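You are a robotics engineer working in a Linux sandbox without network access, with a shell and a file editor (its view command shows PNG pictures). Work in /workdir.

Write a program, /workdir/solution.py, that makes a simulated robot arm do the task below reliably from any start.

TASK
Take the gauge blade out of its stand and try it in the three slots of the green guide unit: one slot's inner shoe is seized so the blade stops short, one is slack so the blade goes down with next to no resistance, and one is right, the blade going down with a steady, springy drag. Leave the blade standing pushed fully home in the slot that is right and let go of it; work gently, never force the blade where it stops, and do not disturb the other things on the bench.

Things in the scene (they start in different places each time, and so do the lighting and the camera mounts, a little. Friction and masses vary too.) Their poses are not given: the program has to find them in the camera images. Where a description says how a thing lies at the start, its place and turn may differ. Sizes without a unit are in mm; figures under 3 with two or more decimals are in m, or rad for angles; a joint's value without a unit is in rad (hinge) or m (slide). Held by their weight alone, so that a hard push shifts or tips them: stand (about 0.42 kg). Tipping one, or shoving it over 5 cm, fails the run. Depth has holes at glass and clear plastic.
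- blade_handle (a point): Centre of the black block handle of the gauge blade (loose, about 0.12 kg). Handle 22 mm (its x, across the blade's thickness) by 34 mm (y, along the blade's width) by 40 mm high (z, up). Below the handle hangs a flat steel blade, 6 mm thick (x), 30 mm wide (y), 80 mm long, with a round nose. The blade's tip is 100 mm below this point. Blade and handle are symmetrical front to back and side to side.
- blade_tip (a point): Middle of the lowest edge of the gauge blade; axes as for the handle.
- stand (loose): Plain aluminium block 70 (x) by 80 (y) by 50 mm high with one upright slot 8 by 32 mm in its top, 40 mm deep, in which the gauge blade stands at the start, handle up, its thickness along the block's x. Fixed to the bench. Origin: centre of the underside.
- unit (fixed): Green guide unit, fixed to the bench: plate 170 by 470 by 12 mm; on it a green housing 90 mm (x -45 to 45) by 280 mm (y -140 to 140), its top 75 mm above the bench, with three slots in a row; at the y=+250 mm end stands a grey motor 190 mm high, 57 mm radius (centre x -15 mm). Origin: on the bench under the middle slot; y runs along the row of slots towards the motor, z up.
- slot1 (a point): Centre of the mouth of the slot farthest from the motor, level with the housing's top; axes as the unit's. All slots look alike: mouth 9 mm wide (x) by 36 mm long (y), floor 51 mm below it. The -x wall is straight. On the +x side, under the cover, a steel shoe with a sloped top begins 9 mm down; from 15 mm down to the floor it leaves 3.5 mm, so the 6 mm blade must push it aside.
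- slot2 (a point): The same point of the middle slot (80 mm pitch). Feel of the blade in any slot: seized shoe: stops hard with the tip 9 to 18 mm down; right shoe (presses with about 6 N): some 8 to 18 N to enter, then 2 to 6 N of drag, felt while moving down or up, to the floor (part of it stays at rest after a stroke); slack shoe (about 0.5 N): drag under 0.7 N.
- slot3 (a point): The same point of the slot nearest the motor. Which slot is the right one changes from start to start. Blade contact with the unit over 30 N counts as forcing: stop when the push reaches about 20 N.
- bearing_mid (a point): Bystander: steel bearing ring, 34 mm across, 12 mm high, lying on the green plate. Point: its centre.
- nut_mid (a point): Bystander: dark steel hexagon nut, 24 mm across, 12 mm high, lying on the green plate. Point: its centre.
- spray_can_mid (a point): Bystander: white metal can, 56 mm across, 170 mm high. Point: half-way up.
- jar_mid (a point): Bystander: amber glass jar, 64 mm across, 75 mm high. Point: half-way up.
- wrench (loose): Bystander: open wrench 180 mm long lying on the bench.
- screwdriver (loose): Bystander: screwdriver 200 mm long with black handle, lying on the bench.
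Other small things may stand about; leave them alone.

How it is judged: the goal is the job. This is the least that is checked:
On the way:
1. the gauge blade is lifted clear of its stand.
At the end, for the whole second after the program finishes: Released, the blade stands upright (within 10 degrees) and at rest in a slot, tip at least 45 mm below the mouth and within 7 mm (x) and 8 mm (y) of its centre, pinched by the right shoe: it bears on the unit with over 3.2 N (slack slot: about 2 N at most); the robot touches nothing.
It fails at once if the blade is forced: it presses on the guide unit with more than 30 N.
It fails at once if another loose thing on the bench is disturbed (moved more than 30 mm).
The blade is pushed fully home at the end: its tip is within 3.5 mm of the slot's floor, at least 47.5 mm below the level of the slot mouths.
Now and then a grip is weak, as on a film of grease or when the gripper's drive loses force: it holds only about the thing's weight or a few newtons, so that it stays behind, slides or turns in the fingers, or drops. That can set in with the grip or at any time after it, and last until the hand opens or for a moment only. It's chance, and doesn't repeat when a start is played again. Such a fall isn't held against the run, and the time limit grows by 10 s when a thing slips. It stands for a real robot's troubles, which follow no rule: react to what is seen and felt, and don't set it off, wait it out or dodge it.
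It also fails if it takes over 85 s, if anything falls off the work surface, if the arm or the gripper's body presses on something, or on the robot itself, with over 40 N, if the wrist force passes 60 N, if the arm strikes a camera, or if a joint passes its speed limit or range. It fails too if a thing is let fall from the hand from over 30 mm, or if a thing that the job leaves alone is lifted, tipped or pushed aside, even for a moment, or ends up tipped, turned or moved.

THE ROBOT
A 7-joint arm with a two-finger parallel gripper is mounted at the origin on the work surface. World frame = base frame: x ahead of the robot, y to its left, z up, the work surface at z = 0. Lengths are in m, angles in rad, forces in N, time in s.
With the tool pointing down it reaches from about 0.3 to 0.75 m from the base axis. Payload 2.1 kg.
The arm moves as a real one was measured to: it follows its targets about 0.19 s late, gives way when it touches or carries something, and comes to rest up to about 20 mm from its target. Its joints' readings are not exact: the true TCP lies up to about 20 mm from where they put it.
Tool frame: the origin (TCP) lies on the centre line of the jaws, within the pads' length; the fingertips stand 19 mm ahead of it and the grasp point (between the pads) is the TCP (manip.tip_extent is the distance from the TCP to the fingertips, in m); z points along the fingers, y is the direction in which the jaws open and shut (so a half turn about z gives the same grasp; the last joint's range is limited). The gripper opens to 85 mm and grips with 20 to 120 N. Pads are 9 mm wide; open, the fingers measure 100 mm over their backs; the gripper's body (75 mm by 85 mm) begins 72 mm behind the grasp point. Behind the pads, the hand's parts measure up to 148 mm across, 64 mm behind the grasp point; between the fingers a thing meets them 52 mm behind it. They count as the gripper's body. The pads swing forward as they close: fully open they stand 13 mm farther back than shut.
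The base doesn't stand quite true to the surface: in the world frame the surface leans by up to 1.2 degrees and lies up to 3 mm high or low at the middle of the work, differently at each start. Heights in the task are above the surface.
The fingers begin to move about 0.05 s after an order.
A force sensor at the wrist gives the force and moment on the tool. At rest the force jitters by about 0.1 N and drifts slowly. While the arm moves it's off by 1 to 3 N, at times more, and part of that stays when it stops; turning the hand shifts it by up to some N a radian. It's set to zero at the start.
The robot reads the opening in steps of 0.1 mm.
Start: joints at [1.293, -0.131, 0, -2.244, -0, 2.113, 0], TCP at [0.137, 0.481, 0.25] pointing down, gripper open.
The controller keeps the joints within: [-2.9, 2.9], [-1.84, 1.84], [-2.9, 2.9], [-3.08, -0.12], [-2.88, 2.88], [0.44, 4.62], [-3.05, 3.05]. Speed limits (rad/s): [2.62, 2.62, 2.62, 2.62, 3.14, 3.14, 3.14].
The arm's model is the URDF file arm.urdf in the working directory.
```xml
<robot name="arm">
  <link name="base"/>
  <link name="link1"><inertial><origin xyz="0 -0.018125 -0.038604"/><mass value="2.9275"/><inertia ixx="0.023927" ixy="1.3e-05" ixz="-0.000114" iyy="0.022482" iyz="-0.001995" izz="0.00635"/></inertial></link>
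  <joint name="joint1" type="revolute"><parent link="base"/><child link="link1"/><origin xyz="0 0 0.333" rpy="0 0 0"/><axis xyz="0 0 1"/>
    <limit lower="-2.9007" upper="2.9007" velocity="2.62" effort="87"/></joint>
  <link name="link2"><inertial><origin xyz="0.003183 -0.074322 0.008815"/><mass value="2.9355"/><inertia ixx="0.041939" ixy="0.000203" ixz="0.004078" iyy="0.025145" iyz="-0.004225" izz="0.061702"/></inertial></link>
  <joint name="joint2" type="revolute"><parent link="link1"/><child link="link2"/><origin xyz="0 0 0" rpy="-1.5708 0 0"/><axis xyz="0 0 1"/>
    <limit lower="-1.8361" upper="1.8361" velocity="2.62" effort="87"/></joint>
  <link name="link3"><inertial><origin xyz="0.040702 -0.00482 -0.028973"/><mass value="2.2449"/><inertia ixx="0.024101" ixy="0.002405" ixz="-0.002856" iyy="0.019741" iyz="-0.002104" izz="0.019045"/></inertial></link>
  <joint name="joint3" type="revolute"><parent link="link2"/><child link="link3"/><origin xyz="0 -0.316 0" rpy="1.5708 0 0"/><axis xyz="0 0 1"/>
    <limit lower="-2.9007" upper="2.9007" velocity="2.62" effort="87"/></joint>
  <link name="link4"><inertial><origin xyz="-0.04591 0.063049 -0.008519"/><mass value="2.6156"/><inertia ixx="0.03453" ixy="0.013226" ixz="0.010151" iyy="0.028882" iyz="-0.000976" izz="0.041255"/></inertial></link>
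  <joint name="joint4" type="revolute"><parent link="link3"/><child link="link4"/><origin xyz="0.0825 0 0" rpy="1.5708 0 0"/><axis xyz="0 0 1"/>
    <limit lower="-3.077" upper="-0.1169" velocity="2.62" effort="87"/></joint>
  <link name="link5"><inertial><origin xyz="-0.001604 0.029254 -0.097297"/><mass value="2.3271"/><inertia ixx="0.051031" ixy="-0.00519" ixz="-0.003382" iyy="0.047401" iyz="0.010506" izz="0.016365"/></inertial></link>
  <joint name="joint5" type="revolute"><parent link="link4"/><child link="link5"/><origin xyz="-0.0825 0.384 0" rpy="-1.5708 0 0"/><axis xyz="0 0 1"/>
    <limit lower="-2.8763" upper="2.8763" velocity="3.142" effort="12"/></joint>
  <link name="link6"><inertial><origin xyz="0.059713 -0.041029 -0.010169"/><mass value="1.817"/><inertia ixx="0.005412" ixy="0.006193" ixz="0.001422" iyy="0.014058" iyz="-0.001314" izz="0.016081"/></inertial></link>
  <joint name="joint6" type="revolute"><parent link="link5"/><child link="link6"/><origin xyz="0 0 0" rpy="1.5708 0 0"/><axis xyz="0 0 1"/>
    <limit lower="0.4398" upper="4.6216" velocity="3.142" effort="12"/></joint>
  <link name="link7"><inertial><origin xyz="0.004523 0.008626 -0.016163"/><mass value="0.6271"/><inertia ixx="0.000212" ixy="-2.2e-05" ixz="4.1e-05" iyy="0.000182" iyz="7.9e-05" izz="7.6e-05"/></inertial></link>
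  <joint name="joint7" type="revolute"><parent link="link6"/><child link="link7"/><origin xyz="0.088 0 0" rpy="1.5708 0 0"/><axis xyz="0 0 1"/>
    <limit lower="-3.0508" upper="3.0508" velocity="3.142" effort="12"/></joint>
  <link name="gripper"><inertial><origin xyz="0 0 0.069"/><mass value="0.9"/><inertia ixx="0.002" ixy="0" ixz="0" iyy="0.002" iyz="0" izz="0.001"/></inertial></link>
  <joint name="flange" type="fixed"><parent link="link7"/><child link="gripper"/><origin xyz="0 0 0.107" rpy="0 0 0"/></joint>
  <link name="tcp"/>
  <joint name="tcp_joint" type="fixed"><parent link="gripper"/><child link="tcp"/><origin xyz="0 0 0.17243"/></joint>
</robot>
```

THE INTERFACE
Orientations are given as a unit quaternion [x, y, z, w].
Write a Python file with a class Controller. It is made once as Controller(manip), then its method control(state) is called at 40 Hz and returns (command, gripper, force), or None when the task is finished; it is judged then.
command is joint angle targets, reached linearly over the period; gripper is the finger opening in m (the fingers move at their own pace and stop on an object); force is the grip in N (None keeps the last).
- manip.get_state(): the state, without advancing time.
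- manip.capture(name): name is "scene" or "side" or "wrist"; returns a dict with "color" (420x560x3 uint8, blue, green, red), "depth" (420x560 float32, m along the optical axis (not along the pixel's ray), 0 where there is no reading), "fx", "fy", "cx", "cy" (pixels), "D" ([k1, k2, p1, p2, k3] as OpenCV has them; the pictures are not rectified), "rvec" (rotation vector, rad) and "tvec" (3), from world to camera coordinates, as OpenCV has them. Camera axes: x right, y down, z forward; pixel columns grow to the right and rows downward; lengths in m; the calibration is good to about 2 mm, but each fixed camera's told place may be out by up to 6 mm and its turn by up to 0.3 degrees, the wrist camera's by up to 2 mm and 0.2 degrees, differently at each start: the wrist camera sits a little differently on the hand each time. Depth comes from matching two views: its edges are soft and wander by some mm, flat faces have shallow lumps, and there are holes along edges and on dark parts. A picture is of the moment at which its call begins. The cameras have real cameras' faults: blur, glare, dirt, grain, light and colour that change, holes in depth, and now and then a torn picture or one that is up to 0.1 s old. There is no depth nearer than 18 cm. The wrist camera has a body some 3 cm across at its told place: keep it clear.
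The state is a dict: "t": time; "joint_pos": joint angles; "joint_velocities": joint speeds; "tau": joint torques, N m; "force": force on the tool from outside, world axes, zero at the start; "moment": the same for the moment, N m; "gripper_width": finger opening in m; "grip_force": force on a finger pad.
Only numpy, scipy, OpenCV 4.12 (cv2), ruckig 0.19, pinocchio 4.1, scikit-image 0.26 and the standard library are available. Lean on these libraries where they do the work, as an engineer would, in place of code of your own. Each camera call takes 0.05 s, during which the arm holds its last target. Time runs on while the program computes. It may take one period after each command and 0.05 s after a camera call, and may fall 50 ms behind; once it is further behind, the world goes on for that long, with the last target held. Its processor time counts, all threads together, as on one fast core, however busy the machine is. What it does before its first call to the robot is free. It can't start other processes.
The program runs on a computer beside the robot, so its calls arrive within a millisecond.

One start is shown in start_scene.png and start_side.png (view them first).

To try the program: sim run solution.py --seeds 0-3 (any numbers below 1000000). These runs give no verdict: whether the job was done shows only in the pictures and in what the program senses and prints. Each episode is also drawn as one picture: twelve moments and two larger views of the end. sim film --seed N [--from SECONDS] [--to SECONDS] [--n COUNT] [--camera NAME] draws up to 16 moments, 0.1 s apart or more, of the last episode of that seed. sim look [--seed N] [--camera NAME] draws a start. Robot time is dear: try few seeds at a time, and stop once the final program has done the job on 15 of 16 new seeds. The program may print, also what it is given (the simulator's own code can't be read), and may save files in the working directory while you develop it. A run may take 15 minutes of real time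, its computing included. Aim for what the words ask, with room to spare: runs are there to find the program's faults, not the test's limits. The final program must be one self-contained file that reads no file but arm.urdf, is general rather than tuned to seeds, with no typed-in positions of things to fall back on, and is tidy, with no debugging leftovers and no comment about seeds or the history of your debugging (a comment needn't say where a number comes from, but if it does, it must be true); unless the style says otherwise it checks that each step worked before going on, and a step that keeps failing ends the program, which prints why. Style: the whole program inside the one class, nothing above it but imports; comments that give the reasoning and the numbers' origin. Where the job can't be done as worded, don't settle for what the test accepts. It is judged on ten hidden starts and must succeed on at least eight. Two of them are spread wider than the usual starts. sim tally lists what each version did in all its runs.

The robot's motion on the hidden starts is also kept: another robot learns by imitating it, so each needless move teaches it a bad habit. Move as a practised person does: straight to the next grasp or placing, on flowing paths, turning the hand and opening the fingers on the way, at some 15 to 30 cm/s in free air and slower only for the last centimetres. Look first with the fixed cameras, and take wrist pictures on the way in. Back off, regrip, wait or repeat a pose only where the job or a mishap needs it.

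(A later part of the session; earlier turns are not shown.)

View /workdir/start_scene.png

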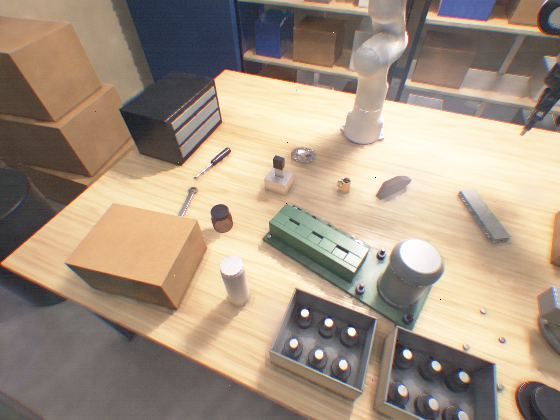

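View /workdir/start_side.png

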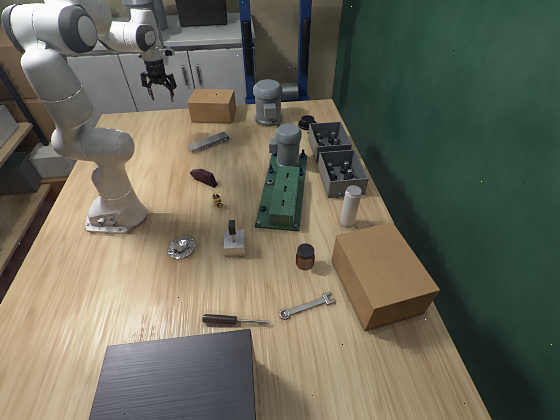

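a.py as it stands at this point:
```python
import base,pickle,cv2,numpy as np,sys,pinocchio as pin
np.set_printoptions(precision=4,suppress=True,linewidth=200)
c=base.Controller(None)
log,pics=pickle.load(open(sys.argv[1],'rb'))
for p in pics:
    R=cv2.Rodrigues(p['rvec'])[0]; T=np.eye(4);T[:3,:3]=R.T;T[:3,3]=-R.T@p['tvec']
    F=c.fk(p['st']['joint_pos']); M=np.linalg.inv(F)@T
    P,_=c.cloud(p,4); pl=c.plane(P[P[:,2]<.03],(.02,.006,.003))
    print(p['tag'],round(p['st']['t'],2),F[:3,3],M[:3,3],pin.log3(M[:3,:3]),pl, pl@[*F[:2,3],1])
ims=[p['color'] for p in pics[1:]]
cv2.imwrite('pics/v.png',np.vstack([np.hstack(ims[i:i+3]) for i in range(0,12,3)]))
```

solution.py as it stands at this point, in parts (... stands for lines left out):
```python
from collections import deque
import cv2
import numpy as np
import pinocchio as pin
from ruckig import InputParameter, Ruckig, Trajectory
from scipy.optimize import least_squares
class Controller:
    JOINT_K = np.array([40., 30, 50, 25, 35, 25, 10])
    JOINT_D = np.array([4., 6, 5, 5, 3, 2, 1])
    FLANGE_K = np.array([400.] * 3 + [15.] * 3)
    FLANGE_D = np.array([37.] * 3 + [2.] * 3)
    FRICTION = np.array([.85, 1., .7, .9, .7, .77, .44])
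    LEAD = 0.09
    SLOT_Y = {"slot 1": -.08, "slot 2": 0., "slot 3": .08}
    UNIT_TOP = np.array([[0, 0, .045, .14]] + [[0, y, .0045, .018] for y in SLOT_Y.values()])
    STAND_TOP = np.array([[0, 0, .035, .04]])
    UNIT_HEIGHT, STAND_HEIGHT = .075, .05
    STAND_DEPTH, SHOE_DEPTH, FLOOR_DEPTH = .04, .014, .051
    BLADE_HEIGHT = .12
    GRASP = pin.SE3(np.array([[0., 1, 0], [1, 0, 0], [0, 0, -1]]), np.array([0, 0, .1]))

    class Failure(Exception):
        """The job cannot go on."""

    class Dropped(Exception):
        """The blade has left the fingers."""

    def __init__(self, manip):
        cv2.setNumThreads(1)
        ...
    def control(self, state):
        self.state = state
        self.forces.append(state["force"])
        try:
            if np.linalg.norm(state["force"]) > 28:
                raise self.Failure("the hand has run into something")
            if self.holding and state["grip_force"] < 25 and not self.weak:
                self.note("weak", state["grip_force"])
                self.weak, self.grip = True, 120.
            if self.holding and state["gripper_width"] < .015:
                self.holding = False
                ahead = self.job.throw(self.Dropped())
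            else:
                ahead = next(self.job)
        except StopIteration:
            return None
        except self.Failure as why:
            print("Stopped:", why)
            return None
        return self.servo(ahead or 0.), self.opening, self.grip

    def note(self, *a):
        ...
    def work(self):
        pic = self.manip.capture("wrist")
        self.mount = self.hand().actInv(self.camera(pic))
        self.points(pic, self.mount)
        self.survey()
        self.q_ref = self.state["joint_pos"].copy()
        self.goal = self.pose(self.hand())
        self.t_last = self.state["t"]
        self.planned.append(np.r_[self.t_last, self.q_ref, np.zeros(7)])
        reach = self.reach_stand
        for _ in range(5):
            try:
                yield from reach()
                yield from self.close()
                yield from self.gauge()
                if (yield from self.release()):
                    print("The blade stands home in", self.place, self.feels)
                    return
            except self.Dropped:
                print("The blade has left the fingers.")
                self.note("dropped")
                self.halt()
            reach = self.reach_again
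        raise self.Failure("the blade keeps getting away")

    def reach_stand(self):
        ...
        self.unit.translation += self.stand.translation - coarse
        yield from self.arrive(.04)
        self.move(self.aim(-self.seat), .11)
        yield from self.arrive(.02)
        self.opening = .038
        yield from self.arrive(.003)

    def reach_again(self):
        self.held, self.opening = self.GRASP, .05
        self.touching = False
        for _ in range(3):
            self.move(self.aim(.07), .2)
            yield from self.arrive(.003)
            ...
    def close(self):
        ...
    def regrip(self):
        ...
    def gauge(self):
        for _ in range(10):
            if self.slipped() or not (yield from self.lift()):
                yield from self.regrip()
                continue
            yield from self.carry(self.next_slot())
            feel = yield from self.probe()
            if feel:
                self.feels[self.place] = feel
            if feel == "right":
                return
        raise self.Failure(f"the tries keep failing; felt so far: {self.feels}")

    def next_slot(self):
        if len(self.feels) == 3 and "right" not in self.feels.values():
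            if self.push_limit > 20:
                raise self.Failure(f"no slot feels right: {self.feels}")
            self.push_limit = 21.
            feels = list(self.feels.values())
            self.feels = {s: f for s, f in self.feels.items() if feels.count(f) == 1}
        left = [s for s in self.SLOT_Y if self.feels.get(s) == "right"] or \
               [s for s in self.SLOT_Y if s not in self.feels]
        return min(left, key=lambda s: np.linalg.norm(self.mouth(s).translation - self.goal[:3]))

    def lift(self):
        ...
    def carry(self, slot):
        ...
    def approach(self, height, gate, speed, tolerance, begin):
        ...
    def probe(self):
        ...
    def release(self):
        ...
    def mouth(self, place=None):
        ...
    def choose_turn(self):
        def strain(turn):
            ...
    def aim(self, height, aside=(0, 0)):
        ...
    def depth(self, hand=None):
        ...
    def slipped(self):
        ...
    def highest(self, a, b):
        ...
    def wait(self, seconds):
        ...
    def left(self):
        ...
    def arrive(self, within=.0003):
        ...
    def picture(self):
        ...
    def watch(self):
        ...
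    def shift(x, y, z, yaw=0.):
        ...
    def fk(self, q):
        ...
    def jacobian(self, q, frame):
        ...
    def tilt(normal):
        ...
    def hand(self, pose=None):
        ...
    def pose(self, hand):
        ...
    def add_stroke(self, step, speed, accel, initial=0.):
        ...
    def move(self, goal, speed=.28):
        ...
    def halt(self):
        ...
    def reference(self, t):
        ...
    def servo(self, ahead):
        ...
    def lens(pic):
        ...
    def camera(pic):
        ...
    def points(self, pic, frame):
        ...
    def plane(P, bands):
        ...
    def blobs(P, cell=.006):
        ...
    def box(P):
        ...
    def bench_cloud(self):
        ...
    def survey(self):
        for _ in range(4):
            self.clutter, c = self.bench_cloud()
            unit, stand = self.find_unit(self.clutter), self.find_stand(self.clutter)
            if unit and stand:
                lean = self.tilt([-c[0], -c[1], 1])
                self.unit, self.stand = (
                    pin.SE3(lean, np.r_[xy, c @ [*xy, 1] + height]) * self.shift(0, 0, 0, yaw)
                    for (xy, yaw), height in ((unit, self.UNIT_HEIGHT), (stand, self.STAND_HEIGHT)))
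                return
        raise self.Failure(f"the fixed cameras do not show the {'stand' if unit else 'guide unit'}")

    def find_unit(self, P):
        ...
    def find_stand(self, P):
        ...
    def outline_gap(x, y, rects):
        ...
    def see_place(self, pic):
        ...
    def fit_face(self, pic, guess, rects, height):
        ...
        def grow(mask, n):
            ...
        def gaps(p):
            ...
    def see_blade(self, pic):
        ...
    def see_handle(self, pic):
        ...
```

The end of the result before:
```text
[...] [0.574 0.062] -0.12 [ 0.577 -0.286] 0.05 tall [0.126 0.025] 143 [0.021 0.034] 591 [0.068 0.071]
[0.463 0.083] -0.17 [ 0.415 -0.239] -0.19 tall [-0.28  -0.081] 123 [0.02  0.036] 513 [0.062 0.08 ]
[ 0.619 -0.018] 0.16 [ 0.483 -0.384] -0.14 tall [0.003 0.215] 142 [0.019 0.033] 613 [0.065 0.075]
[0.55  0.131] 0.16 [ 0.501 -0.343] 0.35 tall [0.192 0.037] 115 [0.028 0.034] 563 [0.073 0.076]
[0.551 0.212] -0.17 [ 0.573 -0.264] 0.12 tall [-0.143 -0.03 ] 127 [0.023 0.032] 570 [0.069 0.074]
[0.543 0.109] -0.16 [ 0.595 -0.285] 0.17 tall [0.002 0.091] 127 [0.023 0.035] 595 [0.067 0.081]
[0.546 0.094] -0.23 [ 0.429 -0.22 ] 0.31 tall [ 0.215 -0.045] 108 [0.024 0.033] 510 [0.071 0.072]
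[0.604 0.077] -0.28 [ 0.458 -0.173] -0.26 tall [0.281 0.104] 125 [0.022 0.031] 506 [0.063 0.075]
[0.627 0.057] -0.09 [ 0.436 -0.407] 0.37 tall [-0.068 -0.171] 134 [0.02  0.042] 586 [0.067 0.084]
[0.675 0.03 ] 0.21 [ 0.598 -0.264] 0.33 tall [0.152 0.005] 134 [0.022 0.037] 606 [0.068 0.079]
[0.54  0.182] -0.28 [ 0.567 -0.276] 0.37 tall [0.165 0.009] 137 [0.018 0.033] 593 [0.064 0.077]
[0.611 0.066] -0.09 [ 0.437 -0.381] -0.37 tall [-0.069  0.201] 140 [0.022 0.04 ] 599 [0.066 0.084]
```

```bash
cd /workdir; cp solution.py v2.py; cat > solution.py <<'E'
from collections import deque

import cv2
import numpy as np
import pinocchio as pin
from ruckig import InputParameter, Ruckig, Trajectory
from scipy.optimize import least_squares


class Controller:
    """Takes the gauge blade from its stand, tries it in the slots and leaves it home in the right one.

    The fixed cameras find stand and unit roughly. The joint readings are out by far more than the
    slot's 1.5 mm of play, so the fine aim comes from the wrist camera, which sees the slot and the
    held blade in the same picture, and the slots are told apart by the wrist force.

    The job is a generator that yields once per control period. Frames are pin.SE3; a "pose" is the
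    hand's [x, y, z, tilt about x, tilt about y, yaw], in which overlapping strokes simply add up.
    A "place" is something the blade can stand in: the stand or one of the slots.
    """

    # Sizes from the task. A top face is its outline and then its holes, each as
    # (centre x, centre y, half length x, half length y).
    SLOT_Y = {"slot 1": -.08, "slot 2": 0., "slot 3": .08}
    UNIT_TOP = np.array([[0, 0, .045, .14]] + [[0, y, .0045, .018] for y in SLOT_Y.values()])
    STAND_TOP = np.array([[0, 0, .035, .04]])
    UNIT_HEIGHT, STAND_HEIGHT, BLADE_HEIGHT = .075, .05, .12
    STAND_DEPTH, FLOOR_DEPTH = .04, .051
    SHOE_DEPTH = .014    # the nose meets the shoe's slope here (measured: 14 to 15 mm)
    PAST_SHOE = .024     # a seized shoe stops the tip by 18 mm at the latest

    # The blade's tip in the tool frame when the handle is gripped at its middle, across its
    # thickness: the shoe's side force then bears on the pads' faces and cannot turn the blade.
    GRASP = pin.SE3(np.array([[0., 1, 0], [1, 0, 0], [0, 0, -1]]), np.array([0, 0, .1]))
    GRIP, HARD_GRIP = 50., 120.
    PUSH, HARD_PUSH = 19., 21.   # either side of the task's "about 20 N"

    # The arm acts as a spring and damper in the joints plus one at the flange, with dry friction in
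    # the joints. Rounded from a fit to logged torques; joint 5's figures are estimates.
    JOINT_K = np.array([40., 30, 50, 25, 35, 25, 10])
    JOINT_D = np.array([4., 6, 5, 5, 3, 2, 1])
    FLANGE_K = np.array([400.] * 3 + [15.] * 3)
    FLANGE_D = np.array([37.] * 3 + [2.] * 3)
    FRICTION = np.array([.85, 1., .7, .9, .7, .77, .44])
    LEAD = .09           # one period plus the 65 ms of dead time from the same fit

    class Failure(Exception):
        """The job cannot go on."""

    class Dropped(Exception):
        """The blade is not between the fingers."""

    def __init__(self, manip):
        cv2.setNumThreads(1)
        self.manip = manip
        self.model = pin.buildModelFromUrdf("arm.urdf")
        self.data = self.model.createData()
        self.tcp = self.model.getFrameId("tcp")
        self.flange = self.model.getFrameId("gripper")
        self.rays = {}                      # viewing ray of every pixel, per camera

        self.strokes = []                   # moves under way: (start time, step, profile)
        self.planned = deque(maxlen=12)     # recent (time, joint angles, joint speeds) wanted
        self.forces = deque(maxlen=12)
        self.trim = np.zeros(7)             # integral term, N m
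        self.creep = np.zeros(3)            # steady velocity while feeling a slot
        self.push = np.zeros(3)             # force added while feeling a slot
        self.touching = False               # in contact the integral term must not wind up
        self.opening, self.grip = .05, self.GRIP

        self.place = "stand"
        self.seat = self.STAND_DEPTH        # depth at which the blade would rest in that place
        self.holding = False
        self.grasp = self.held = self.GRASP  # the blade in the hand: as meant, and as seen
        self.sightings = deque(maxlen=3)    # latest (tip x, y, z, swing) of the blade in the hand
        self.feels = {}
        self.push_limit = self.PUSH
        self.job = self.work()

    def control(self, state):
        self.state = state
        self.forces.append(state["force"])
        try:
            if state["t"] > 83:
                raise self.Failure("out of time")
            if np.linalg.norm(np.median(list(self.forces)[-3:], axis=0)) > 26:
                raise self.Failure("the hand has run into something")
            if self.holding and self.weak():
                self.grip = self.HARD_GRIP
            if self.holding and state["gripper_width"] < .015:
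                self.holding = False
                ahead = self.job.throw(self.Dropped())
            else:
                ahead = next(self.job)
        except StopIteration:
            return None
        except self.Failure as why:
            print("Stopped:", why)
            return None
        return self.servo(ahead or 0.), self.opening, self.grip

    # ------------------------------------------------------------------ the job

    def work(self):
        self.calibrate_wrist()
        self.survey()
        self.q_ref, self.t_last = self.state["joint_pos"].copy(), self.state["t"]
        self.planned.append(np.r_[self.t_last, self.q_ref, np.zeros(7)])
        self.goal = self.pose(self.hand())
        reach = self.reach_stand
        for _ in range(5):
            try:
                yield from reach()
                yield from self.close()
                yield from self.gauge()
                if (yield from self.release()):
                    print(f"The blade stands home in {self.place}; felt: {self.feels}")
                    return
                print("The blade is not seen to be home: taking it again.")
            except self.Dropped:
                print("The blade has left the fingers: looking for it.")
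                self.halt()
                self.go_to(self.nearest(["stand", *self.SLOT_Y], self.hand().translation))
            reach = self.reach_again
        raise self.Failure("the blade keeps getting away")

    def reach_stand(self):
        """Cross the bench and come down round the handle, looking on the way in."""
        self.choose_turn()
        # The knuckles pass level with the top of the can: beside a tall thing, grip 10 mm higher.
        x, y, _ = ((self.clutter[self.clutter[:, 2] > .15] - self.stand.translation) @ self.stand.rotation).T
        if np.sum((np.abs(x) < .08) & (np.abs(y) < .04)) > 5:
            self.grasp = self.held = self.shift(0, 0, .01) * self.GRASP

        # A height of 0.1 keeps the fingertips 40 mm above the motor, the tallest thing on the way.
        above = self.aim(.1)
        way = above - self.goal
        via = self.goal + way * np.clip(-self.goal[:2] @ way[:2] / (way[:2] @ way[:2]), 0, 1)
        if np.hypot(*via[:2]) < .29:        # the straight line passes too near the base: bow it out
            via[:2] *= .34 / np.hypot(*via[:2])
            self.move(via, .3)
            yield from self.arrive(.12)
        self.move(above, .3)

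        # With height 0.01 the fingertips are still 11 mm above the handle.
        rough = self.stand.translation.copy()
        yield from self.approach(.1, gate=.01, speed=.15, begin=.11, tolerance=.002, last_look=.065)
        self.unit.translation += self.stand.translation - rough   # the readings' error is much alike there
        yield from self.arrive(.04)
        self.move(self.aim(-self.seat), .11)
        yield from self.arrive(.045)
        if self.see_place((yield from self.picture())):
            self.move(self.aim(-self.seat))
        yield from self.arrive(.003)

    def reach_again(self):
        """Rise until the wrist camera shows the blade standing in the place, and come down round it."""
        self.held, self.opening, self.touching = self.grasp, .05, False
        self.move(self.aim(.07), .2)
        yield from self.arrive(.003)
        top = yield from self.find_handle()
        if top is None:
            raise self.Failure(f"the blade is not standing in the {self.place}, "
                               "and a fallen blade cannot be picked up upright")
        # Only 14 mm deep in a slot the blade leans far over: straddle it, then let the fingers right it.
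        self.seat = self.BLADE_HEIGHT - np.linalg.norm(top)
        self.opening = min(.05 + abs(top[0]), .085)
        self.move(self.aim(.05, top[:2] / 2), .15)
        yield from self.arrive(.01)
        self.move(self.aim(-self.seat, top[:2] / 2), .11)
        yield from self.arrive(.02)
        self.move(self.aim(-self.seat), .06)
        yield from self.arrive(.002)

    def close(self):
        """Close on the 22 mm handle, the last millimetres slowly so that the pads do not knock it."""
        self.held, self.touching = self.grasp, True
        self.opening, self.grip = .027, self.GRIP
        end = self.state["t"] + 1
        while self.state["gripper_width"] > .0235 and self.state["t"] < end:
            if self.state["gripper_width"] < .032:
                self.opening = max(self.opening - .001, 0)
            yield
        yield from self.wait(.05)
        self.opening = 0.
        yield from self.wait(.125)
        if not .017 < self.state["gripper_width"] < .0235:
            raise self.Dropped
        self.holding = True
        self.sightings.clear()

    def gauge(self):
        """Try slot after slot until the blade is home in the one that feels right."""
        for _ in range(12):
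            if not (yield from self.lift()):
                yield from self.regrip()
                continue
            yield from self.carry(self.next_slot())
            feel = yield from self.probe()
            if feel:
                self.feels[self.place] = feel
            if feel == "right":
                return
        raise self.Failure(f"the tries keep failing; felt so far: {self.feels}")

    def next_slot(self):
        """The slot known to be right, or else the nearest one not yet felt."""
        feels = list(self.feels.values())
        if "right" in feels:
            return list(self.feels)[feels.index("right")]
        if len(feels) == 3:
            # Two slots felt alike, so one of them was misjudged: try those once more, a little harder.
            if self.push_limit == self.HARD_PUSH:
                raise self.Failure(f"no slot feels right: {self.feels}")
            self.push_limit = self.HARD_PUSH
            self.feels = {slot: feel for slot, feel in self.feels.items() if feels.count(feel) == 1}
        return self.nearest([slot for slot in self.SLOT_Y if slot not in self.feels], self.goal[:3])

    def lift(self):
        """Draw the blade out; False if the grip is not fit to carry it. Returns while still rising."""
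        if self.weak() or self.slipped():
            return False
        self.move(self.aim(.05 if self.place == "stand" else .02), .15)
        end = self.state["t"] + 3
        while self.state["t"] < end:
            yield from self.watch()
            if self.weak() or self.slipped():
                return False
            if self.depth() < self.seat - .005:
                self.touching = False
            # The last 8 mm are out before a sideways stroke begun now has got under way.
            if self.depth() < .008 and self.sightings:
                return True
            yield
        raise self.Failure(f"the blade is not seen to come out of the {self.place}")

    def regrip(self):
        """Stand the blade in its place, let go with the fingers still caging it, and grip afresh."""
        print(f"The grip is failing: gripping again in the {self.place}.")
        self.halt()
        yield from self.watch()
        if self.depth(self.hand(self.goal)) < self.seat - .001:
            self.move(self.aim(.001 - self.seat), .08)
        self.touching = True
        yield from self.arrive(.001)
        self.holding, self.opening = False, .034
        yield from self.wait(.2)
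        self.held, self.touching = self.grasp, False
        self.move(self.aim(-self.seat), .08)
        yield from self.arrive(.002)
        yield from self.close()

    def carry(self, slot):
        """Bring the tip over the slot, passing above whatever stands between stand and unit."""
        height = .02
        if self.place == "stand":
            tallest = self.tallest(self.stand.translation[:2], self.mouth(slot).translation[:2])
            height = max(tallest - self.UNIT_HEIGHT, 0) + .03
        self.go_to(slot)
        self.seat = self.SHOE_DEPTH
        high = height > .04
        if high:
            self.move(np.r_[self.goal[:2], self.aim(height)[2], self.goal[3:]], .2)
            yield from self.arrive(.02)
        self.move(self.aim(height))
        yield from self.approach(height, gate=.005, speed=.12 if high else .05, begin=.02 if high else .04,
                                 tolerance=.001, last_look=.022)

    def approach(self, height, gate, speed, begin, tolerance, last_look):
        """Steer by wrist pictures while a stroke to `height` above the place runs out.

        The descent to `gate` starts when `begin` is left to go sideways. The readings drift from the
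        truth by some 3 % of the way moved, so the aim only counts once a picture taken within
        `last_look` of the gate bears it out to `tolerance`. Returns while still descending.
        """
        end = self.state["t"] + 8
        while self.state["t"] < end:
            in_view = self.remaining()[0] < .13
            if not in_view and not self.holding:
                yield
                continue
            before = self.aim(height)
            pic = yield from self.watch()
            seen = in_view and self.see_place(pic)
            change = self.aim(height) - before
            self.move(self.aim(height), .15)
            aside, down = self.remaining()
            steady = np.hypot(*change[:2]) < tolerance and abs(change[2]) < .002
            if seen and height > gate and aside < begin:
                height = gate
                self.move(self.aim(height), speed)
            elif seen and height == gate and steady and aside < 3 * tolerance and down < last_look:
                return
            yield from self.wait(.05 if in_view else .1)
        raise self.Failure(f"the wrist camera gets no steady view of the {self.place}")

    def probe(self):
        """Feel the way down the slot: "seized", "slack", "right" (and home), or None for a spoilt try."""
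        yield from self.arrive(.008)
        up = self.mouth().rotation[:, 2]
        zero = np.median(self.forces, axis=0)       # the sensor wanders, so zero it just before
        length = self.held.translation[2]
        recent, drags, looks = deque(maxlen=3), [], [.04, .028]
        peak = drag = 0.
        stalled, feel, given = 0, None, np.zeros(3)
        t = begun = self.state["t"]
        # A blade that slides up in a weak grip drags just like the right shoe; only a picture tells.
        while t < begun + 6 and self.held.translation[2] > length - .006:
            dt, t = self.state["t"] - t, self.state["t"]
            depth, felt = self.depth(), self.state["force"] - zero
            force = up @ felt
            recent.append(force)
            if .008 < depth < self.PAST_SHOE:
                peak = max(peak, np.median(recent))
            elif self.PAST_SHOE < depth < .045:
                drags.append(force)
                drag = np.median(drags)
            # The right shoe gives at least 8 N and 2 N, the slack one under 3 N and 0.7 N.
            springy = peak / 5 + drag / 1.5 > 2

            # On the rim a light touch is enough, and on the floor a few newtons over the drag.
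            limit = 8. if depth < .006 else self.push_limit if depth < self.PAST_SHOE else drag + 8
            stalled = stalled + 1 if force > limit - 1 else 0
            if stalled >= 5 or np.median(recent) > self.push_limit + 1:
                if .006 < depth < self.PAST_SHOE:
                    feel = "seized"
                elif depth > self.FLOOR_DEPTH - .006:
                    feel = "right" if springy else "slack"
                break
            if depth > .032 and peak < 5 and not springy:
                feel = "slack"
                break

            self.touching = depth > .004 or force > 4
            self.press(up, .03 if depth < .044 else .02, force, limit, dt)
            if self.touching:
                # Give way to side forces above the noise, by up to 4 mm: they would add friction.
                side = felt - force * up
                give = np.clip(given + .002 * dt * (side - np.clip(side, -.8, .8)), -.004, .004) - given
                given += give
                self.goal[:3] += give
            # A picture freezes the targets, so take none while the push for the shoe is still on.
            if looks and depth > looks[-1] and np.linalg.norm(self.push) < 4:
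                looks.pop()
                yield from self.watch()
            yield
        self.halt()
        yield from self.watch()
        self.seat = self.FLOOR_DEPTH if feel == "slack" else self.depth()
        return feel if self.held.translation[2] > length - .006 else None

    def press(self, up, speed, force, limit, dt):
        """One period of creeping down, the force rising smoothly to `limit` if the blade is held up."""
        speed = min(np.linalg.norm(self.creep) + .15 * dt, speed)
        self.creep = -speed * up
        self.goal[:3] += self.creep * dt
        # The goal stays within 2 mm of the hand, and the push never exceeds what is felt: the soft
        # arm then stores nothing that would shoot the blade to the floor when the shoe yields.
        lag = up @ (self.hand().translation - self.reference(self.state["t"])[0][:3]) - speed * self.LEAD
        self.goal[:3] += up * (lag - np.clip(lag, -.0015, .002))
        rise = 3 * dt * max(limit + 1 - force, 0) * np.clip((lag - .001) / .001, 0, 1)
        self.push = -up * min(np.linalg.norm(self.push) + rise, max(force - 1, 0))

    def release(self):
        """Let go and rise clear; True if the handle's height then shows the tip to be on the floor."""
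        self.holding, self.opening = False, .045
        end = self.state["t"] + 1
        while self.state["gripper_width"] < .028:
            if self.state["t"] > end:
                raise self.Failure("the fingers do not open")
            yield
        self.held, self.touching = self.GRASP, False
        self.move(self.aim(.02), .2)
        yield from self.arrive(.01)
        top = yield from self.find_handle()
        yield from self.arrive()
        return top is not None and self.BLADE_HEIGHT - top[2] > self.FLOOR_DEPTH - .0025

    # ------------------------------------------------------------------ places and the held blade

    def mouth(self, place=None):
        """Frame at the middle of a place's mouth. In a slot it is 1 mm towards the straight wall,
        which the shoe presses the blade against."""
        place = place or self.place
        return self.stand if place == "stand" else self.unit * self.shift(-.001, self.SLOT_Y[place], 0)

    def nearest(self, places, point):
        return min(places, key=lambda place: np.linalg.norm((self.mouth(place).translation - point)[:2]))

    def go_to(self, place):
        other_thing = (place == "stand") != (self.place == "stand")
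        self.place = place
        if other_thing:
            self.choose_turn()

    def choose_turn(self):
        """The blade fits either way round. Take the way with the last joint nearer 1.2 rad: a window
        of a half turn about that holds the start and keeps clear of the joint's limits."""
        def strain(turn):
            self.turn = turn
            x, y, *_, yaw = self.aim(0.)
            return abs(np.arctan2(y, x) - yaw - 1.2)
        self.turn = min((self.shift(0, 0, 0, yaw) for yaw in (0, np.pi)), key=strain)

    def aim(self, height, aside=(0, 0)):
        """The hand's pose that holds the blade upright with its tip at `height` above the mouth."""
        return self.pose(self.mouth() * self.shift(*aside, height) * self.turn * self.held.inverse())

    def depth(self, hand=None):
        """How far the tip is below the mouth."""
        hand = self.hand() if hand is None else hand
        return -self.mouth().actInv(hand * self.held.translation)[2]

    def tallest(self, a, b):
        """Height of the tallest thing within 45 mm of the line from the stand, a, to b."""
        xy, way = self.clutter[:, :2] - a, b - a
        off = np.linalg.norm(xy - np.outer(np.clip(xy @ way / (way @ way), 0, 1), way), axis=1)
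        heights = np.sort(self.clutter[(off < .045) & (np.linalg.norm(xy, axis=1) > .04), 2])
        return heights[-10] if len(heights) >= 10 else 0.     # fewer points are stray readings

    def weak(self):
        return self.state["grip_force"] < self.GRIP / 2

    def slipped(self):
        """Has the blade moved since it was gripped? Sightings scatter by 1.5 mm along the blade."""
        if not self.sightings:
            return False
        moved = np.linalg.norm((np.array(self.sightings) - self.gripped) * [1, 1, 1, .06], axis=1)
        return moved[-1] > .009 or np.median(moved) > .0065

    def picture(self):
        # The targets stand still for the camera's 50 ms, so first set them half of that ahead.
        yield .025
        pic = self.manip.capture("wrist")
        # An old picture comes with the camera pose of its own moment: take the hand's pose from that.
        pic["hand"] = self.camera(pic) * self.mount.inverse()
        self.state = self.manip.get_state()
        return pic

    def watch(self):
        """Take a wrist picture and bring the blade's pose in the hand up to date with it."""
        pic = yield from self.picture()
        sighting = self.see_blade(pic) if self.holding else None
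        if sighting is not None:
            if not self.sightings:
                self.gripped = np.r_[sighting[:2], self.grasp.translation[2], 0]
            self.sightings.append(sighting)
            x, y, z, swing = np.median(self.sightings, axis=0)
            # Length and swing are noisier than the grasp that set them: follow only clear changes.
            length = self.held.translation[2]
            if abs(sighting[2] - length) > .008:
                length = sighting[2]
            elif abs(z - length) > .0045:
                length = z
            turned = pin.exp3(np.array([0, swing if abs(swing) > .015 else 0, 0]))
            self.held = pin.SE3(turned @ self.GRASP.rotation, np.array([x, y, length]))
            if self.slipped():
                self.grip = self.HARD_GRIP
        return pic

    def find_handle(self):
        """The top of the free-standing handle in the mouth's frame, or None."""
        for _ in range(4):
            pic = yield from self.picture()
            top = self.see_handle(pic) if self.see_place(pic) else None
            if top is not None:
                return top
        return None

    # ------------------------------------------------------------------ motion

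    @staticmethod
    def shift(x, y, z, yaw=0.):
        return pin.SE3(pin.exp3(np.array([0., 0., yaw])), np.array([x, y, z], float))

    @staticmethod
    def tilt(normal):
        """The least rotation that takes z to `normal`."""
        return pin.Quaternion.FromTwoVectors(np.array([0., 0., 1.]), np.array(normal, float)).matrix()

    def fk(self, q):
        pin.framesForwardKinematics(self.model, self.data, q)
        return self.data.oMf[self.tcp].copy()

    def jacobian(self, q, frame):
        return pin.computeFrameJacobian(self.model, self.data, q, frame, pin.LOCAL_WORLD_ALIGNED).copy()

    def hand(self, pose=None):
        """The tool frame of a pose, or as the joints read now."""
        if pose is None:
            return self.fk(self.state["joint_pos"])
        turned = pin.exp3(np.r_[pose[3:5], 0]) @ pin.exp3(np.r_[0, 0, pose[5]])
        return pin.SE3(turned * [1, -1, -1], pose[:3].copy())

    def pose(self, hand):
        """The pose of a tool frame, its yaw within the last joint's half turn of the arm's bearing."""
        p, tilt = hand.translation, self.tilt(-hand.rotation[:, 2])
        ahead, bearing = tilt.T @ hand.rotation[:, 0], np.arctan2(p[1], p[0])
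        twist = (np.arctan2(ahead[1], ahead[0]) - bearing + np.pi) % (2 * np.pi) - np.pi
        return np.r_[p, pin.log3(tilt)[:2], bearing + twist]

    def move(self, goal, speed=.28):
        """Add a straight stroke to `goal`. It blends with the strokes still running."""
        self.add_stroke(goal - self.goal, speed, .7)

    def add_stroke(self, step, speed, accel, initial_rate=0.):
        # A radian counts as 0.2 m, which keeps the wrist under half of its speed limit.
        size = max(np.linalg.norm(step[:3]), .2 * np.linalg.norm(step[3:]), 1e-5)
        order, profile = InputParameter(1), Trajectory(1)
        order.current_velocity, order.target_position = [initial_rate], [1.]
        order.max_velocity, order.max_acceleration = [speed / size], [accel / size]
        order.max_jerk = [5 * accel / size]
        Ruckig(1).calculate(order, profile)
        self.strokes.append((self.state["t"] + self.LEAD, step, profile))
        self.goal = self.goal + step

    def halt(self):
        """Stop pressing, or brake the strokes under way."""
        pressing = self.creep.any()
        self.creep, self.push = np.zeros(3), np.zeros(3)
        self.goal, velocity, _ = self.reference(self.state["t"] + self.LEAD)
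        self.strokes = []
        if pressing:
            self.goal[2] = max(self.goal[2], self.hand().translation[2])
        elif np.abs(velocity).max() > .01:
            self.add_stroke(.16 * velocity, .4, 2., 1 / .16)

    def reference(self, t):
        """The wanted pose, velocity and acceleration at time t."""
        x, v, a = self.goal.copy(), np.r_[self.creep, 0, 0, 0], np.zeros(6)
        for start, step, profile in self.strokes:
            if t < start + profile.duration:
                (share,), (rate,), (change,) = profile.at_time(max(t - start, 0))
                x += (share - 1) * step
                v += rate * step
                a += change * step
        return x, v, a

    def remaining(self):
        """The way left to the goal: sideways (turning included, at a 60 mm radius) and in height."""
        left = self.goal - self.reference(self.state["t"])[0]
        return np.linalg.norm(left * [1, 1, 0, .06, .06, .06]), abs(left[2])

    def arrive(self, within=.0003):
        while np.hypot(*self.remaining()) > within:
            yield

    def wait(self, seconds):
        end = self.state["t"] + seconds - .001
        while self.state["t"] < end:
            yield

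    def servo(self, ahead):
        """Joint targets that make the soft, sticky arm follow the reference to about a millimetre."""
        t = self.state["t"]
        dt, self.t_last = min(t - self.t_last, .1), t
        self.strokes = [s for s in self.strokes if t < s[0] + s[2].duration]
        x, v, a = self.reference(t + self.LEAD + ahead)

        # Inverse kinematics by two Newton steps from the last solution, joint 3 staying where it is.
        wanted = self.hand(x)
        for _ in range(2):
            hand, J_tcp = self.fk(self.q_ref), self.jacobian(self.q_ref, self.tcp)
            inverse = np.linalg.inv(np.vstack([J_tcp, np.eye(7)[2]]))[:, :6]
            miss = np.r_[x[:3] - hand.translation, pin.log3(wanted.rotation @ hand.rotation.T)]
            self.q_ref = self.q_ref + inverse @ miss
        dq, ddq = inverse @ v, inverse @ a

        # The readings are compared with what was planned for this moment, one lead time ago.
        self.planned.append(np.r_[t + self.LEAD + ahead, self.q_ref, dq])
        times, *columns = np.array(self.planned).T
        due = np.array([np.interp(t, times, column) for column in columns])
        error, rate = due[:7] - self.state["joint_pos"], due[7:] - self.state["joint_velocities"]

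        # A torque is had by setting the targets off by torque / stiffness. Friction is made up for
        # only to 90 %, so that the joints do not hunt. The gains were tuned on the fitted model.
        J = self.jacobian(self.q_ref, self.flange)
        K = np.diag(self.JOINT_K) + J.T * self.FLANGE_K @ J
        D = np.diag(self.JOINT_D) + J.T * self.FLANGE_D @ J
        if not self.touching:
            self.trim += 3 * dt * K @ np.clip(error, -.004, .004)
        inertia = (pin.rnea(self.model, self.data, self.q_ref, dq, ddq) + .1 * ddq
                   - pin.computeGeneralizedGravity(self.model, self.data, self.q_ref))
        friction = .9 * self.FRICTION * np.tanh((dq + 6 * error) / .008)
        torque = inertia + D @ dq + friction + self.trim + J_tcp[:3].T @ self.push
        return self.q_ref + .8 * error + .07 * rate + np.linalg.solve(K, torque)

    # ------------------------------------------------------------------ depth pictures

    @staticmethod
    def lens(pic):
        return np.array([[pic["fx"], 0, pic["cx"]], [0, pic["fy"], pic["cy"]], [0, 0, 1]]), pic["D"]

    @staticmethod
    def camera(pic):
        return pin.SE3(cv2.Rodrigues(pic["rvec"])[0], np.asarray(pic["tvec"], float)).inverse()

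    def pixel_rays(self, pic):
        if pic["fx"] not in self.rays:
            rows, cols = pic["depth"].shape
            uv = np.dstack(np.meshgrid(np.arange(cols), np.arange(rows))).astype(np.float32)
            xy = cv2.undistortPoints(uv.reshape(-1, 1, 2), *self.lens(pic)).reshape(rows, cols, 2)
            self.rays[pic["fx"]] = np.dstack([xy, np.ones((rows, cols), np.float32)])
        return self.rays[pic["fx"]]

    def points(self, pic, frame):
        """Every pixel's point in `frame`; NaN where there is no depth."""
        depth = cv2.medianBlur(pic["depth"], 3)
        depth[depth == 0] = np.nan
        return cv2.transform(self.pixel_rays(pic) * cv2.merge([depth] * 3),
                             frame.actInv(self.camera(pic)).homogeneous[:3])

    @staticmethod
    def plane(P, bands):
        """(a, b, c) of the main plane z = a x + b y + c, fitted within ever narrower bands."""
        A, plane = np.c_[P[:, :2], np.ones(len(P))], np.array([0, 0, np.median(P[:, 2])])
        for band in bands:
            near = np.abs(P[:, 2] - A @ plane) < band
            plane = np.linalg.lstsq(A[near], P[near, 2], rcond=None)[0]
        return plane

    # ------------------------------------------------------------------ fixed cameras

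    def survey(self):
        """Find the top faces of unit and stand, and keep all that stands on the bench as clutter."""
        for _ in range(4):
            clouds, planes = zip(*(self.bench_cloud(name) for name in ("scene", "side")))
            self.state = self.manip.get_state()
            self.clutter, plane = np.vstack(clouds), np.mean(planes, axis=0)
            unit, stand = self.find_unit(self.clutter), self.find_stand(self.clutter)
            if unit and stand:
                lean = self.tilt([-plane[0], -plane[1], 1])
                self.unit, self.stand = (
                    pin.SE3(lean, np.r_[xy, plane @ [*xy, 1] + height]) * self.shift(0, 0, 0, yaw)
                    for (xy, yaw), height in ((unit, self.UNIT_HEIGHT), (stand, self.STAND_HEIGHT)))
                self.stand_turn_known = False
                return
        raise self.Failure(f"the fixed cameras do not show the {'stand' if unit else 'guide unit'}")

    def bench_cloud(self, name):
        """Points (x, y, height above the bench) of the things around the arm, and the bench's plane."""
        pic = self.manip.capture(name)
        # Pixels on a step in depth hang in the air between near and far: leave them out.
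        step = cv2.morphologyEx(cv2.medianBlur(pic["depth"], 3), cv2.MORPH_GRADIENT, np.ones((2, 2), np.uint8))
        P = self.points(pic, pin.SE3.Identity())[step < .015]
        radius = np.hypot(P[:, 0], P[:, 1])
        P = P[(radius > .2) & (radius < 1.) & (P[:, 0] > 0) & (P[:, 2] > -.04) & (P[:, 2] < .24)]
        plane = self.plane(P[P[:, 2] < .03][::10], (.02, .01, .005, .003))
        P[:, 2] -= P[:, :2] @ plane[:2] + plane[2]
        return P[P[:, 2] > .008], plane

    @staticmethod
    def blobs(P, cell=.006):
        """Split points into the groups that hang together seen from above."""
        i, j = ((P[:, :2] + 1) / cell).astype(int).T
        grid = np.zeros((int(2 / cell) + 1,) * 2, np.uint8)
        grid[i, j] = 1
        label = cv2.connectedComponents(grid)[1][i, j]
        return [P[label == k] for k in np.flatnonzero(np.bincount(label) >= 12)]

    @staticmethod
    def box(P):
        """Centre, yaw of the short side and size of the least rectangle round all but stray points."""
        angles = np.radians(np.arange(180.))
        ways = np.stack([np.cos(angles), np.sin(angles)])
        low, high = np.percentile(P[::1 + len(P) // 800, :2] @ ways, [1.5, 98.5], axis=0)
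        size = high - low
        k = np.argmin(size[:90] * size[90:])
        pair = [k, k + 90] if size[k] < size[k + 90] else [k + 90, k]
        return ways[:, pair] @ (low + high)[pair] / 2, angles[pair[0]], size[pair]

    def find_unit(self, P):
        """The housing is the 90 by 280 mm face 75 mm up; the motor marks its +y end."""
        for blob in self.blobs(P[np.abs(P[:, 2] - self.UNIT_HEIGHT) < .007]):
            if len(blob) < 300:
                continue
            xy, yaw, size = self.box(blob)
            if np.all(np.abs(size - [.09, .275]) < [.015, .03]):
                motor, tall = .25 * np.array([-np.sin(yaw), np.cos(yaw)]), P[P[:, 2] > .16, :2] - xy
                ahead, behind = (np.sum(np.linalg.norm(tall - end, axis=1) < .06) for end in (motor, -motor))
                return xy, yaw if ahead > behind else yaw - np.pi
        return None

    def find_stand(self, P):
        """The handle is a small thing ending 130 mm up, with the stand's face 50 mm up around it."""
        best, most = None, 50
        for blob in self.blobs(P[np.abs(P[:, 2] - .125) < .012]):
            xy, yaw, size = self.box(blob)
            away = np.linalg.norm(P[:, :2] - xy, axis=1)
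            top = P[(away < .055) & (np.abs(P[:, 2] - self.STAND_HEIGHT) < .005)]
            if size[1] < .06 and len(top) > most and np.sum((away < .025) & (P[:, 2] > .145)) < 6:
                # The big face gives the finer angle, the oblong handle the quarter turn.
                fine = self.box(top)[1]
                best, most = (xy, fine + np.round((yaw - fine) / (np.pi / 2)) * np.pi / 2), len(top)
        return best

    # ------------------------------------------------------------------ wrist camera

    def calibrate_wrist(self):
        """Note the camera's mount while the arm is still at rest, and get the slow ray table done."""
        pic = self.manip.capture("wrist")
        self.mount = self.hand().actInv(self.camera(pic))
        self.pixel_rays(pic)

    def see_place(self, pic):
        """Update the pose of the present place; False unless 70 % of the edge seen fits its outline."""
        if self.place != "stand":
            score, face = self.fit_face(pic, self.unit, self.UNIT_TOP, self.UNIT_HEIGHT)
            if score > .7:
                self.unit = face
            return score > .7
        # The handle is only a few pixels wide in the fixed cameras: check its quarter turn once.
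        yaws = (0,) if self.stand_turn_known else (0, np.pi / 2)
        fits = [self.fit_face(pic, self.stand * self.shift(0, 0, 0, yaw), self.STAND_TOP, self.STAND_HEIGHT)
                for yaw in yaws]
        score, face = max(fits, key=lambda fit: fit[0])
        if score > .7:
            self.stand = face
            if face is not fits[0][1]:
                self.choose_turn()
            self.stand_turn_known = score > .85 or self.stand_turn_known
        return score > .7

    @staticmethod
    def outline_gap(x, y, rects):
        """Distance of points from the outline of a face with holes, negative on the face."""
        face, *holes = (np.maximum(np.abs(x - cx) - half_x, np.abs(y - cy) - half_y)
                        for cx, cy, half_x, half_y in rects)
        for hole in holes:
            face = np.maximum(face, -hole)
        return face

    def fit_face(self, pic, guess, rects, height):
        """Fit a top face `height` above the bench: (share of its edge that fits, its frame)."""
        reach = .032    # covers the 20 mm error of the readings and the 6 mm of the fixed cameras
        P = self.points(pic, guess)
        # The wide bench gives a better normal than the face itself.
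        bench = P[::7, ::7].reshape(-1, 3)
        bench = bench[(np.abs(bench[:, 2] + height) < .035) & (np.hypot(bench[:, 0], bench[:, 1]) < .3)]
        if len(bench) < 300:
            return 0, None
        a, b, c = self.plane(bench, (.015, .006, .003, .002)).tolist()
        x, y, z = cv2.split(P)
        h = z - (a * x + b * y + c + height)
        near = (np.abs(x) < rects[0, 2] + reach) & (np.abs(y) < rects[0, 3] + reach)
        top = near & (np.abs(h) < .007)
        if top.sum() < 150:
            return 0, None
        level = np.median(h[top])
        h -= level

        def grow(mask, pixels):
            return cv2.dilate(mask.astype(np.uint8), np.ones((pixels, pixels), np.uint8)) > 0

        # A true edge has something lower beside it; one beside the fingers or the blade is not.
        hidden = grow(~grow(np.isfinite(h), 5), 5) | (h > .004)
        edge = near & (np.abs(h) < .003) & grow(~(h > -.003), 3) & grow(h < -.006, 7) & ~grow(hidden, 9)
        x, y = x[edge].astype(float), y[edge].astype(float)
        if len(x) < 80:
            return 0, None

        def gaps(p):    # the last pixels on the face lie about 0.9 mm inside its edge (measured)
            u, v, cos, sin = x - p[0], y - p[1], np.cos(p[2]), np.sin(p[2])
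            return self.outline_gap(cos * u + sin * v, cos * v - sin * u, rects) + .0009

        gx, gy = np.mgrid[-reach:reach + 1e-4:.004, -reach:reach + 1e-4:.004].reshape(2, -1, 1)
        few = slice(None, None, 1 + len(x) // 120)
        k = np.minimum(np.abs(self.outline_gap(x[few] - gx, y[few] - gy, rects)), .005).sum(1).argmin()
        fit = least_squares(gaps, [gx[k, 0], gy[k, 0], 0], loss="soft_l1", f_scale=.0007,
                            x_scale=[1, 1, 20], max_nfev=15, ftol=1e-4)
        dx, dy, yaw = fit.x
        centre = pin.SE3(self.tilt([-a, -b, 1]), np.array([dx, dy, a * dx + b * dy + c + height + level]))
        return np.mean(np.abs(fit.fun) < .0015), guess * centre * self.shift(0, 0, 0, yaw)

    def see_blade(self, pic):
        """The held blade's (tip x, y, z, swing about the jaws' axis) in the tool frame, or None."""
        # The camera sees the blade's narrow edge, from below the fingertips down to the mouth.
        free = .09
        if self.depth(pic["hand"]) > -.01:
            free = min(pic["hand"].actInv(self.mouth().translation)[2] - .006, free)
        x, y, z = cv2.split(self.points(pic, pic["hand"]))
        near = (np.abs(y) < .007) & (np.abs(x) < .06) & (z > .022) & (z < free)
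        x, y, z = x[near], y[near], z[near]
        if len(x) < 40:
            return None

        # Too little of the edge shows to give its angle when the blade is deep in a place.
        swing = np.arctan2(-self.held.rotation[0, 2], -self.held.rotation[2, 2])
        swings = np.radians(np.arange(-25, 25.1, .5)) if free > .075 else np.array([swing])
        across = np.outer(np.cos(swings), x) - np.outer(np.sin(swings), z)
        on = np.abs(across - np.median(across, axis=1)[:, None]) < .0008
        on = on[on.sum(1).argmax()]
        if on.sum() < 30:
            return None
        side = np.median(y[on])
        on &= np.abs(y - side) < .002
        if on.sum() < 10:
            return None
        if free > .075:
            swing = np.arctan(np.polyfit(z[on], x[on], 1)[0])
        inward, _, along = pin.exp3(np.array([0, swing, 0])).T
        edge = np.array([x[on].mean(), side, z[on].mean()])
        edge -= along * (along @ edge)

        # The handle is too near for depth, so it shows as a hole. Follow its face, 2 mm proud of the
        # blade's edge, down both sides of the blade to where the background begins.
        steps = np.arange(-.015, np.clip(free - .008, .03, .07), .0005)
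        to_camera = self.camera(pic).actInv(pic["hand"])
        ends = []
        for aside in (-.008, -.007, .007, .008):
            line = edge - .002 * inward + [0, aside, 0] + np.outer(steps, along)
            line = line @ to_camera.rotation.T + to_camera.translation
            uv = cv2.projectPoints(line, np.zeros(3), np.zeros(3), *self.lens(pic))[0][:, 0]
            u, v = np.clip(np.round(uv), 0, np.subtract(pic["depth"].shape[::-1], 1)).astype(int).T
            solid = pic["depth"][v, u] < line[:, 2] + .008
            ends.append(steps[np.cumsum(solid - .5).argmax()])
        # The blade is 30 mm wide and 80 mm long; the handle's end reads 1 mm short (measured).
        return np.r_[edge + .015 * inward + (np.median(ends) + .081) * along, swing]

    def see_handle(self, pic):
        """The middle of the highest face over the mouth and below the fingertips, or None."""
        P = self.points(pic, self.mouth()).reshape(-1, 3)
        ceiling = min(self.mouth().actInv(pic["hand"].translation)[2] - .03, self.BLADE_HEIGHT + .005)
        P = P[(np.hypot(P[:, 0], P[:, 1]) < .05) & (P[:, 2] > .055) & (P[:, 2] < ceiling)]
        if len(P) < 200:
            return None
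        return np.median(P[P[:, 2] > np.percentile(P[:, 2], 90) - .005], axis=0)
E
cat > wrap.txt <<'E'

import pickle,os,traceback
_Base=Controller
MODE=''
class _Spy:
    def __init__(s,m,c): s.m=m;s.c=c
    def get_state(s): return s.c.spoof(s.m.get_state())
    def capture(s,n):
        p=s.m.capture(n); s.c.pics.append(dict(p,name=n,st=s.c.state)); return p
class Controller(_Base):
    def __init__(s,m):
        np.set_printoptions(precision=3,suppress=True,linewidth=200)
        s.pics=[];s.log=[];s.notes=[];s.phase='';s.fault=None;s.done=False;s.o=.0218
        super().__init__(_Spy(m,s))
        for n in ('lift','regrip','probe','carry','reach_again','release','find_handle'): s.wrap(n)
    def wrap(s,n):
        f=getattr(s,n)
        def g(*a):
            s.phase=n;s.t0=s.state['t'];r=yield from f(*a); s.note(n,s.place,r,'depth %.1f'%(s.depth()*1e3),s.held.translation*1e3); return r
        setattr(s,n,g)
    def note(s,*a): s.notes.append('%.2f '%s.state['t']+' '.join(str(x) for x in a))
    def see_blade(s,p):
        r=super().see_blade(p)
        s.note(*(('blade',r*1e3) if r is not None else ('noblade',))); return r
    def fit_face(s,*a):
        r=super().fit_face(*a); s.note('fit',0,r[0]); return r
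    def spoof(s,st):
        s.real=st['grip_force']
        return dict(st,grip_force=50.) if s.fault is not None else st
    def hook(s,st,r):
        if not MODE or s.done: return r
        kind,ph,place,delay,dur=MODE
        if s.fault is None and s.phase==ph and s.place==place and st['t']>s.t0+delay: s.fault=st['t']; s.note('FAULT')
        if s.fault is None: return r
        if r[1]>.025 or st['t']>s.fault+dur: s.fault=None; s.done=True; return r
        if kind==0: return r[0],(.0226 if s.held.translation[2]<.135 else 0),r[2]
        s.o+=np.clip((s.real-kind)*1e-5,-2e-5,2e-5) if st['t']>s.fault+.1 else 0
        return r[0],s.o,r[2]
    def control(s,st):
        try: r=super().control(s.spoof(st))
        except Exception: print(traceback.format_exc()); r=None
        if r is None:
            n=len(os.listdir('data')); pickle.dump((s.log,[dict(p,color=cv2.imencode('.jpg',p['color'])[1],depth=cv2.imencode('.png',np.clip(p['depth']*2e4,0,65535).astype('uint16'))[1]) for p in s.pics],s.notes),open('data/r%d.pkl'%n,'wb')); print('saved r%d'%n)
            print('\n'.join(x for x in s.notes if x.split()[1] not in ('fit','blade','carry'))); return None
        r=s.hook(st,r); H=np.array(s.planned)
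        s.log.append(dict(st,cmd=r[0],err=np.array([np.interp(st['t'],H[:,0],H[:,j+1]) for j in range(7)])-st['joint_pos'],dbg=(max(s.depth(),-.01)*1e3,np.linalg.norm(s.push)),open=r[1])); return r
E
cat > inj.sh <<'E'
# usage: inj.sh seed "mode"
cat solution.py wrap.txt | sed "s/^MODE=''/MODE=$2/" > dev.py; sim run dev.py --seeds $1 | grep -v 'drawn\|^1 run'
E
bash inj.sh 4 "''"; bash inj.sh 10 "(2,'probe','slot 1',0.2,99)"; bash inj.sh 14 "(0,'lift','slot 1',0,99)"
```

```text
seed 4: ran (67.3 s, 0.42 s of it while the program computed)
  peaks (forces smoothed over 0.04 s; joint_speed as a share of its limit): {'wrist_N': 12.04, 'joint_speed': 0.42}
  printed:
    The grip is failing: gripping again in the slot 1.
    Stopped: the tries keep failing; felt so far: {'slot 1': 'slack'}
    saved r26
    5.80 lift stand True depth 0.3 [ -1.919   0.852 110.   ]
    10.12 probe slot 1 None depth 44.8 [  0.033   0.605 105.067]
    10.80 lift slot 1 True depth -8.4 [ -0.592   0.666 105.067]
    13.62 probe slot 1 None depth 44.6 [ -0.589   0.849 105.067]
    14.30 lift slot 1 False depth -8.3 [ -0.156   0.702 105.067]
    16.48 regrip slot 1 None depth 43.7 [  0.   0. 110.]
    17.15 lift slot 1 True depth -9.2 [ -0.052   0.548 110.   ]
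    18.50 probe slot 1 None depth 5.9 [  0.297   0.547 105.002]
    18.57 lift slot 1 True depth 5.9 [  0.482   0.805 105.002]
    24.88 probe slot 1 None depth 5.6 [  0.499   0.674 105.002]
    24.95 lift slot 1 True depth 5.6 [  0.551   0.703 105.002]
    31.25 probe slot 1 None depth 5.6 [  0.707   0.61  105.002]
    31.32 lift slot 1 True depth 5.5 [  0.789   0.659 105.002]
    37.62 probe slot 1 None depth 5.6 [  0.679   0.489 105.002]
    37.70 lift slot 1 True depth 5.5 [  0.696   0.472 105.002]
    44.00 probe slot 1 None depth 5.6 [  0.438   0.73  105.002]
    44.08 lift slot 1 True depth 5.5 [  0.219   0.821 105.002]
    50.38 probe slot 1 None depth 5.6 [  0.363   0.657 105.002]
    50.45 lift slot 1 True depth 5.5 [  0.544   0.693 105.002]
    56.75 probe slot 1 None depth 5.6 [  0.694   0.574 105.002]
    56.83 lift slot 1 True depth 5.5 [  0.752   0.574 105.002]
    63.12 probe slot 1 None depth 5.6 [  0.662   0.632 105.002]
    63.20 lift slot 1 True depth 5.5 [  1.128   0.702 105.002]
    65.58 probe slot 1 slack depth 33.8 [  0.165   0.393 105.002]
seed 10: ran (20.34 s, 0.17 s of it while the program computed)
  peaks (forces smoothed over 0.04 s; joint_speed as a share of its limit): {'wrist_N': 18.98, 'joint_speed': 0.39}
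  printed:
    The grip is failing: gripping again in the slot 1.
    The grip is failing: gripping again in the slot 1.
    The blade stands home in slot 2; felt: {'slot 1': 'seized', 'slot 2': 'right'}
    saved r27
    5.38 lift stand True depth 0.6 [ -1.528   1.22  100.   ]
    7.17 FAULT
    8.72 probe slot 1 None depth 13.9 [-1.428  1.332 84.5  ]
    8.72 lift slot 1 False depth 13.9 [-1.428  1.332 84.5  ]
    9.88 regrip slot 1 None depth 13.6 [  0.   0. 100.]
    10.25 lift slot 1 True depth 4.1 [  0.471   1.525 100.   ]
    12.03 probe slot 1 seized depth 14.1 [  0.401   1.705 100.   ]
    12.40 lift slot 1 False depth 4.4 [  0.499   1.58  100.   ]
    13.80 regrip slot 1 None depth 13.4 [  0.   0. 100.]
    14.18 lift slot 1 True depth 4.6 [  0.726   1.638 100.   ]
    17.85 probe slot 2 right depth 50.7 [ 0.004  1.572 95.   ]
    18.77 find_handle slot 2 [-0.     0.     0.069] depth -17.4 [  0.   0. 100.]
    18.88 release slot 2 True depth -20.4 [  0.   0. 100.]
seed 14: ran (12.28 s, 0.16 s of it while the program computed)
  peaks (forces smoothed over 0.04 s; joint_speed as a share of its limit): {'wrist_N': 19.18, 'joint_speed': 0.35}
  printed:
    The blade has left the fingers: looking for it.
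    Stopped: the blade is not standing in the slot 2, and a fallen blade cannot be picked up upright
    saved r28
    5.75 lift stand True depth 0.6 [ -1.501   0.039 100.   ]
    8.95 probe slot 1 seized depth 14.5 [ -1.996   0.062 100.   ]
    9.03 FAULT
    9.32 lift slot 1 True depth 4.7 [ -2.227   0.397 100.   ]
    10.82 find_handle slot 2 None depth -69.4 [  0.   0. 100.]
```

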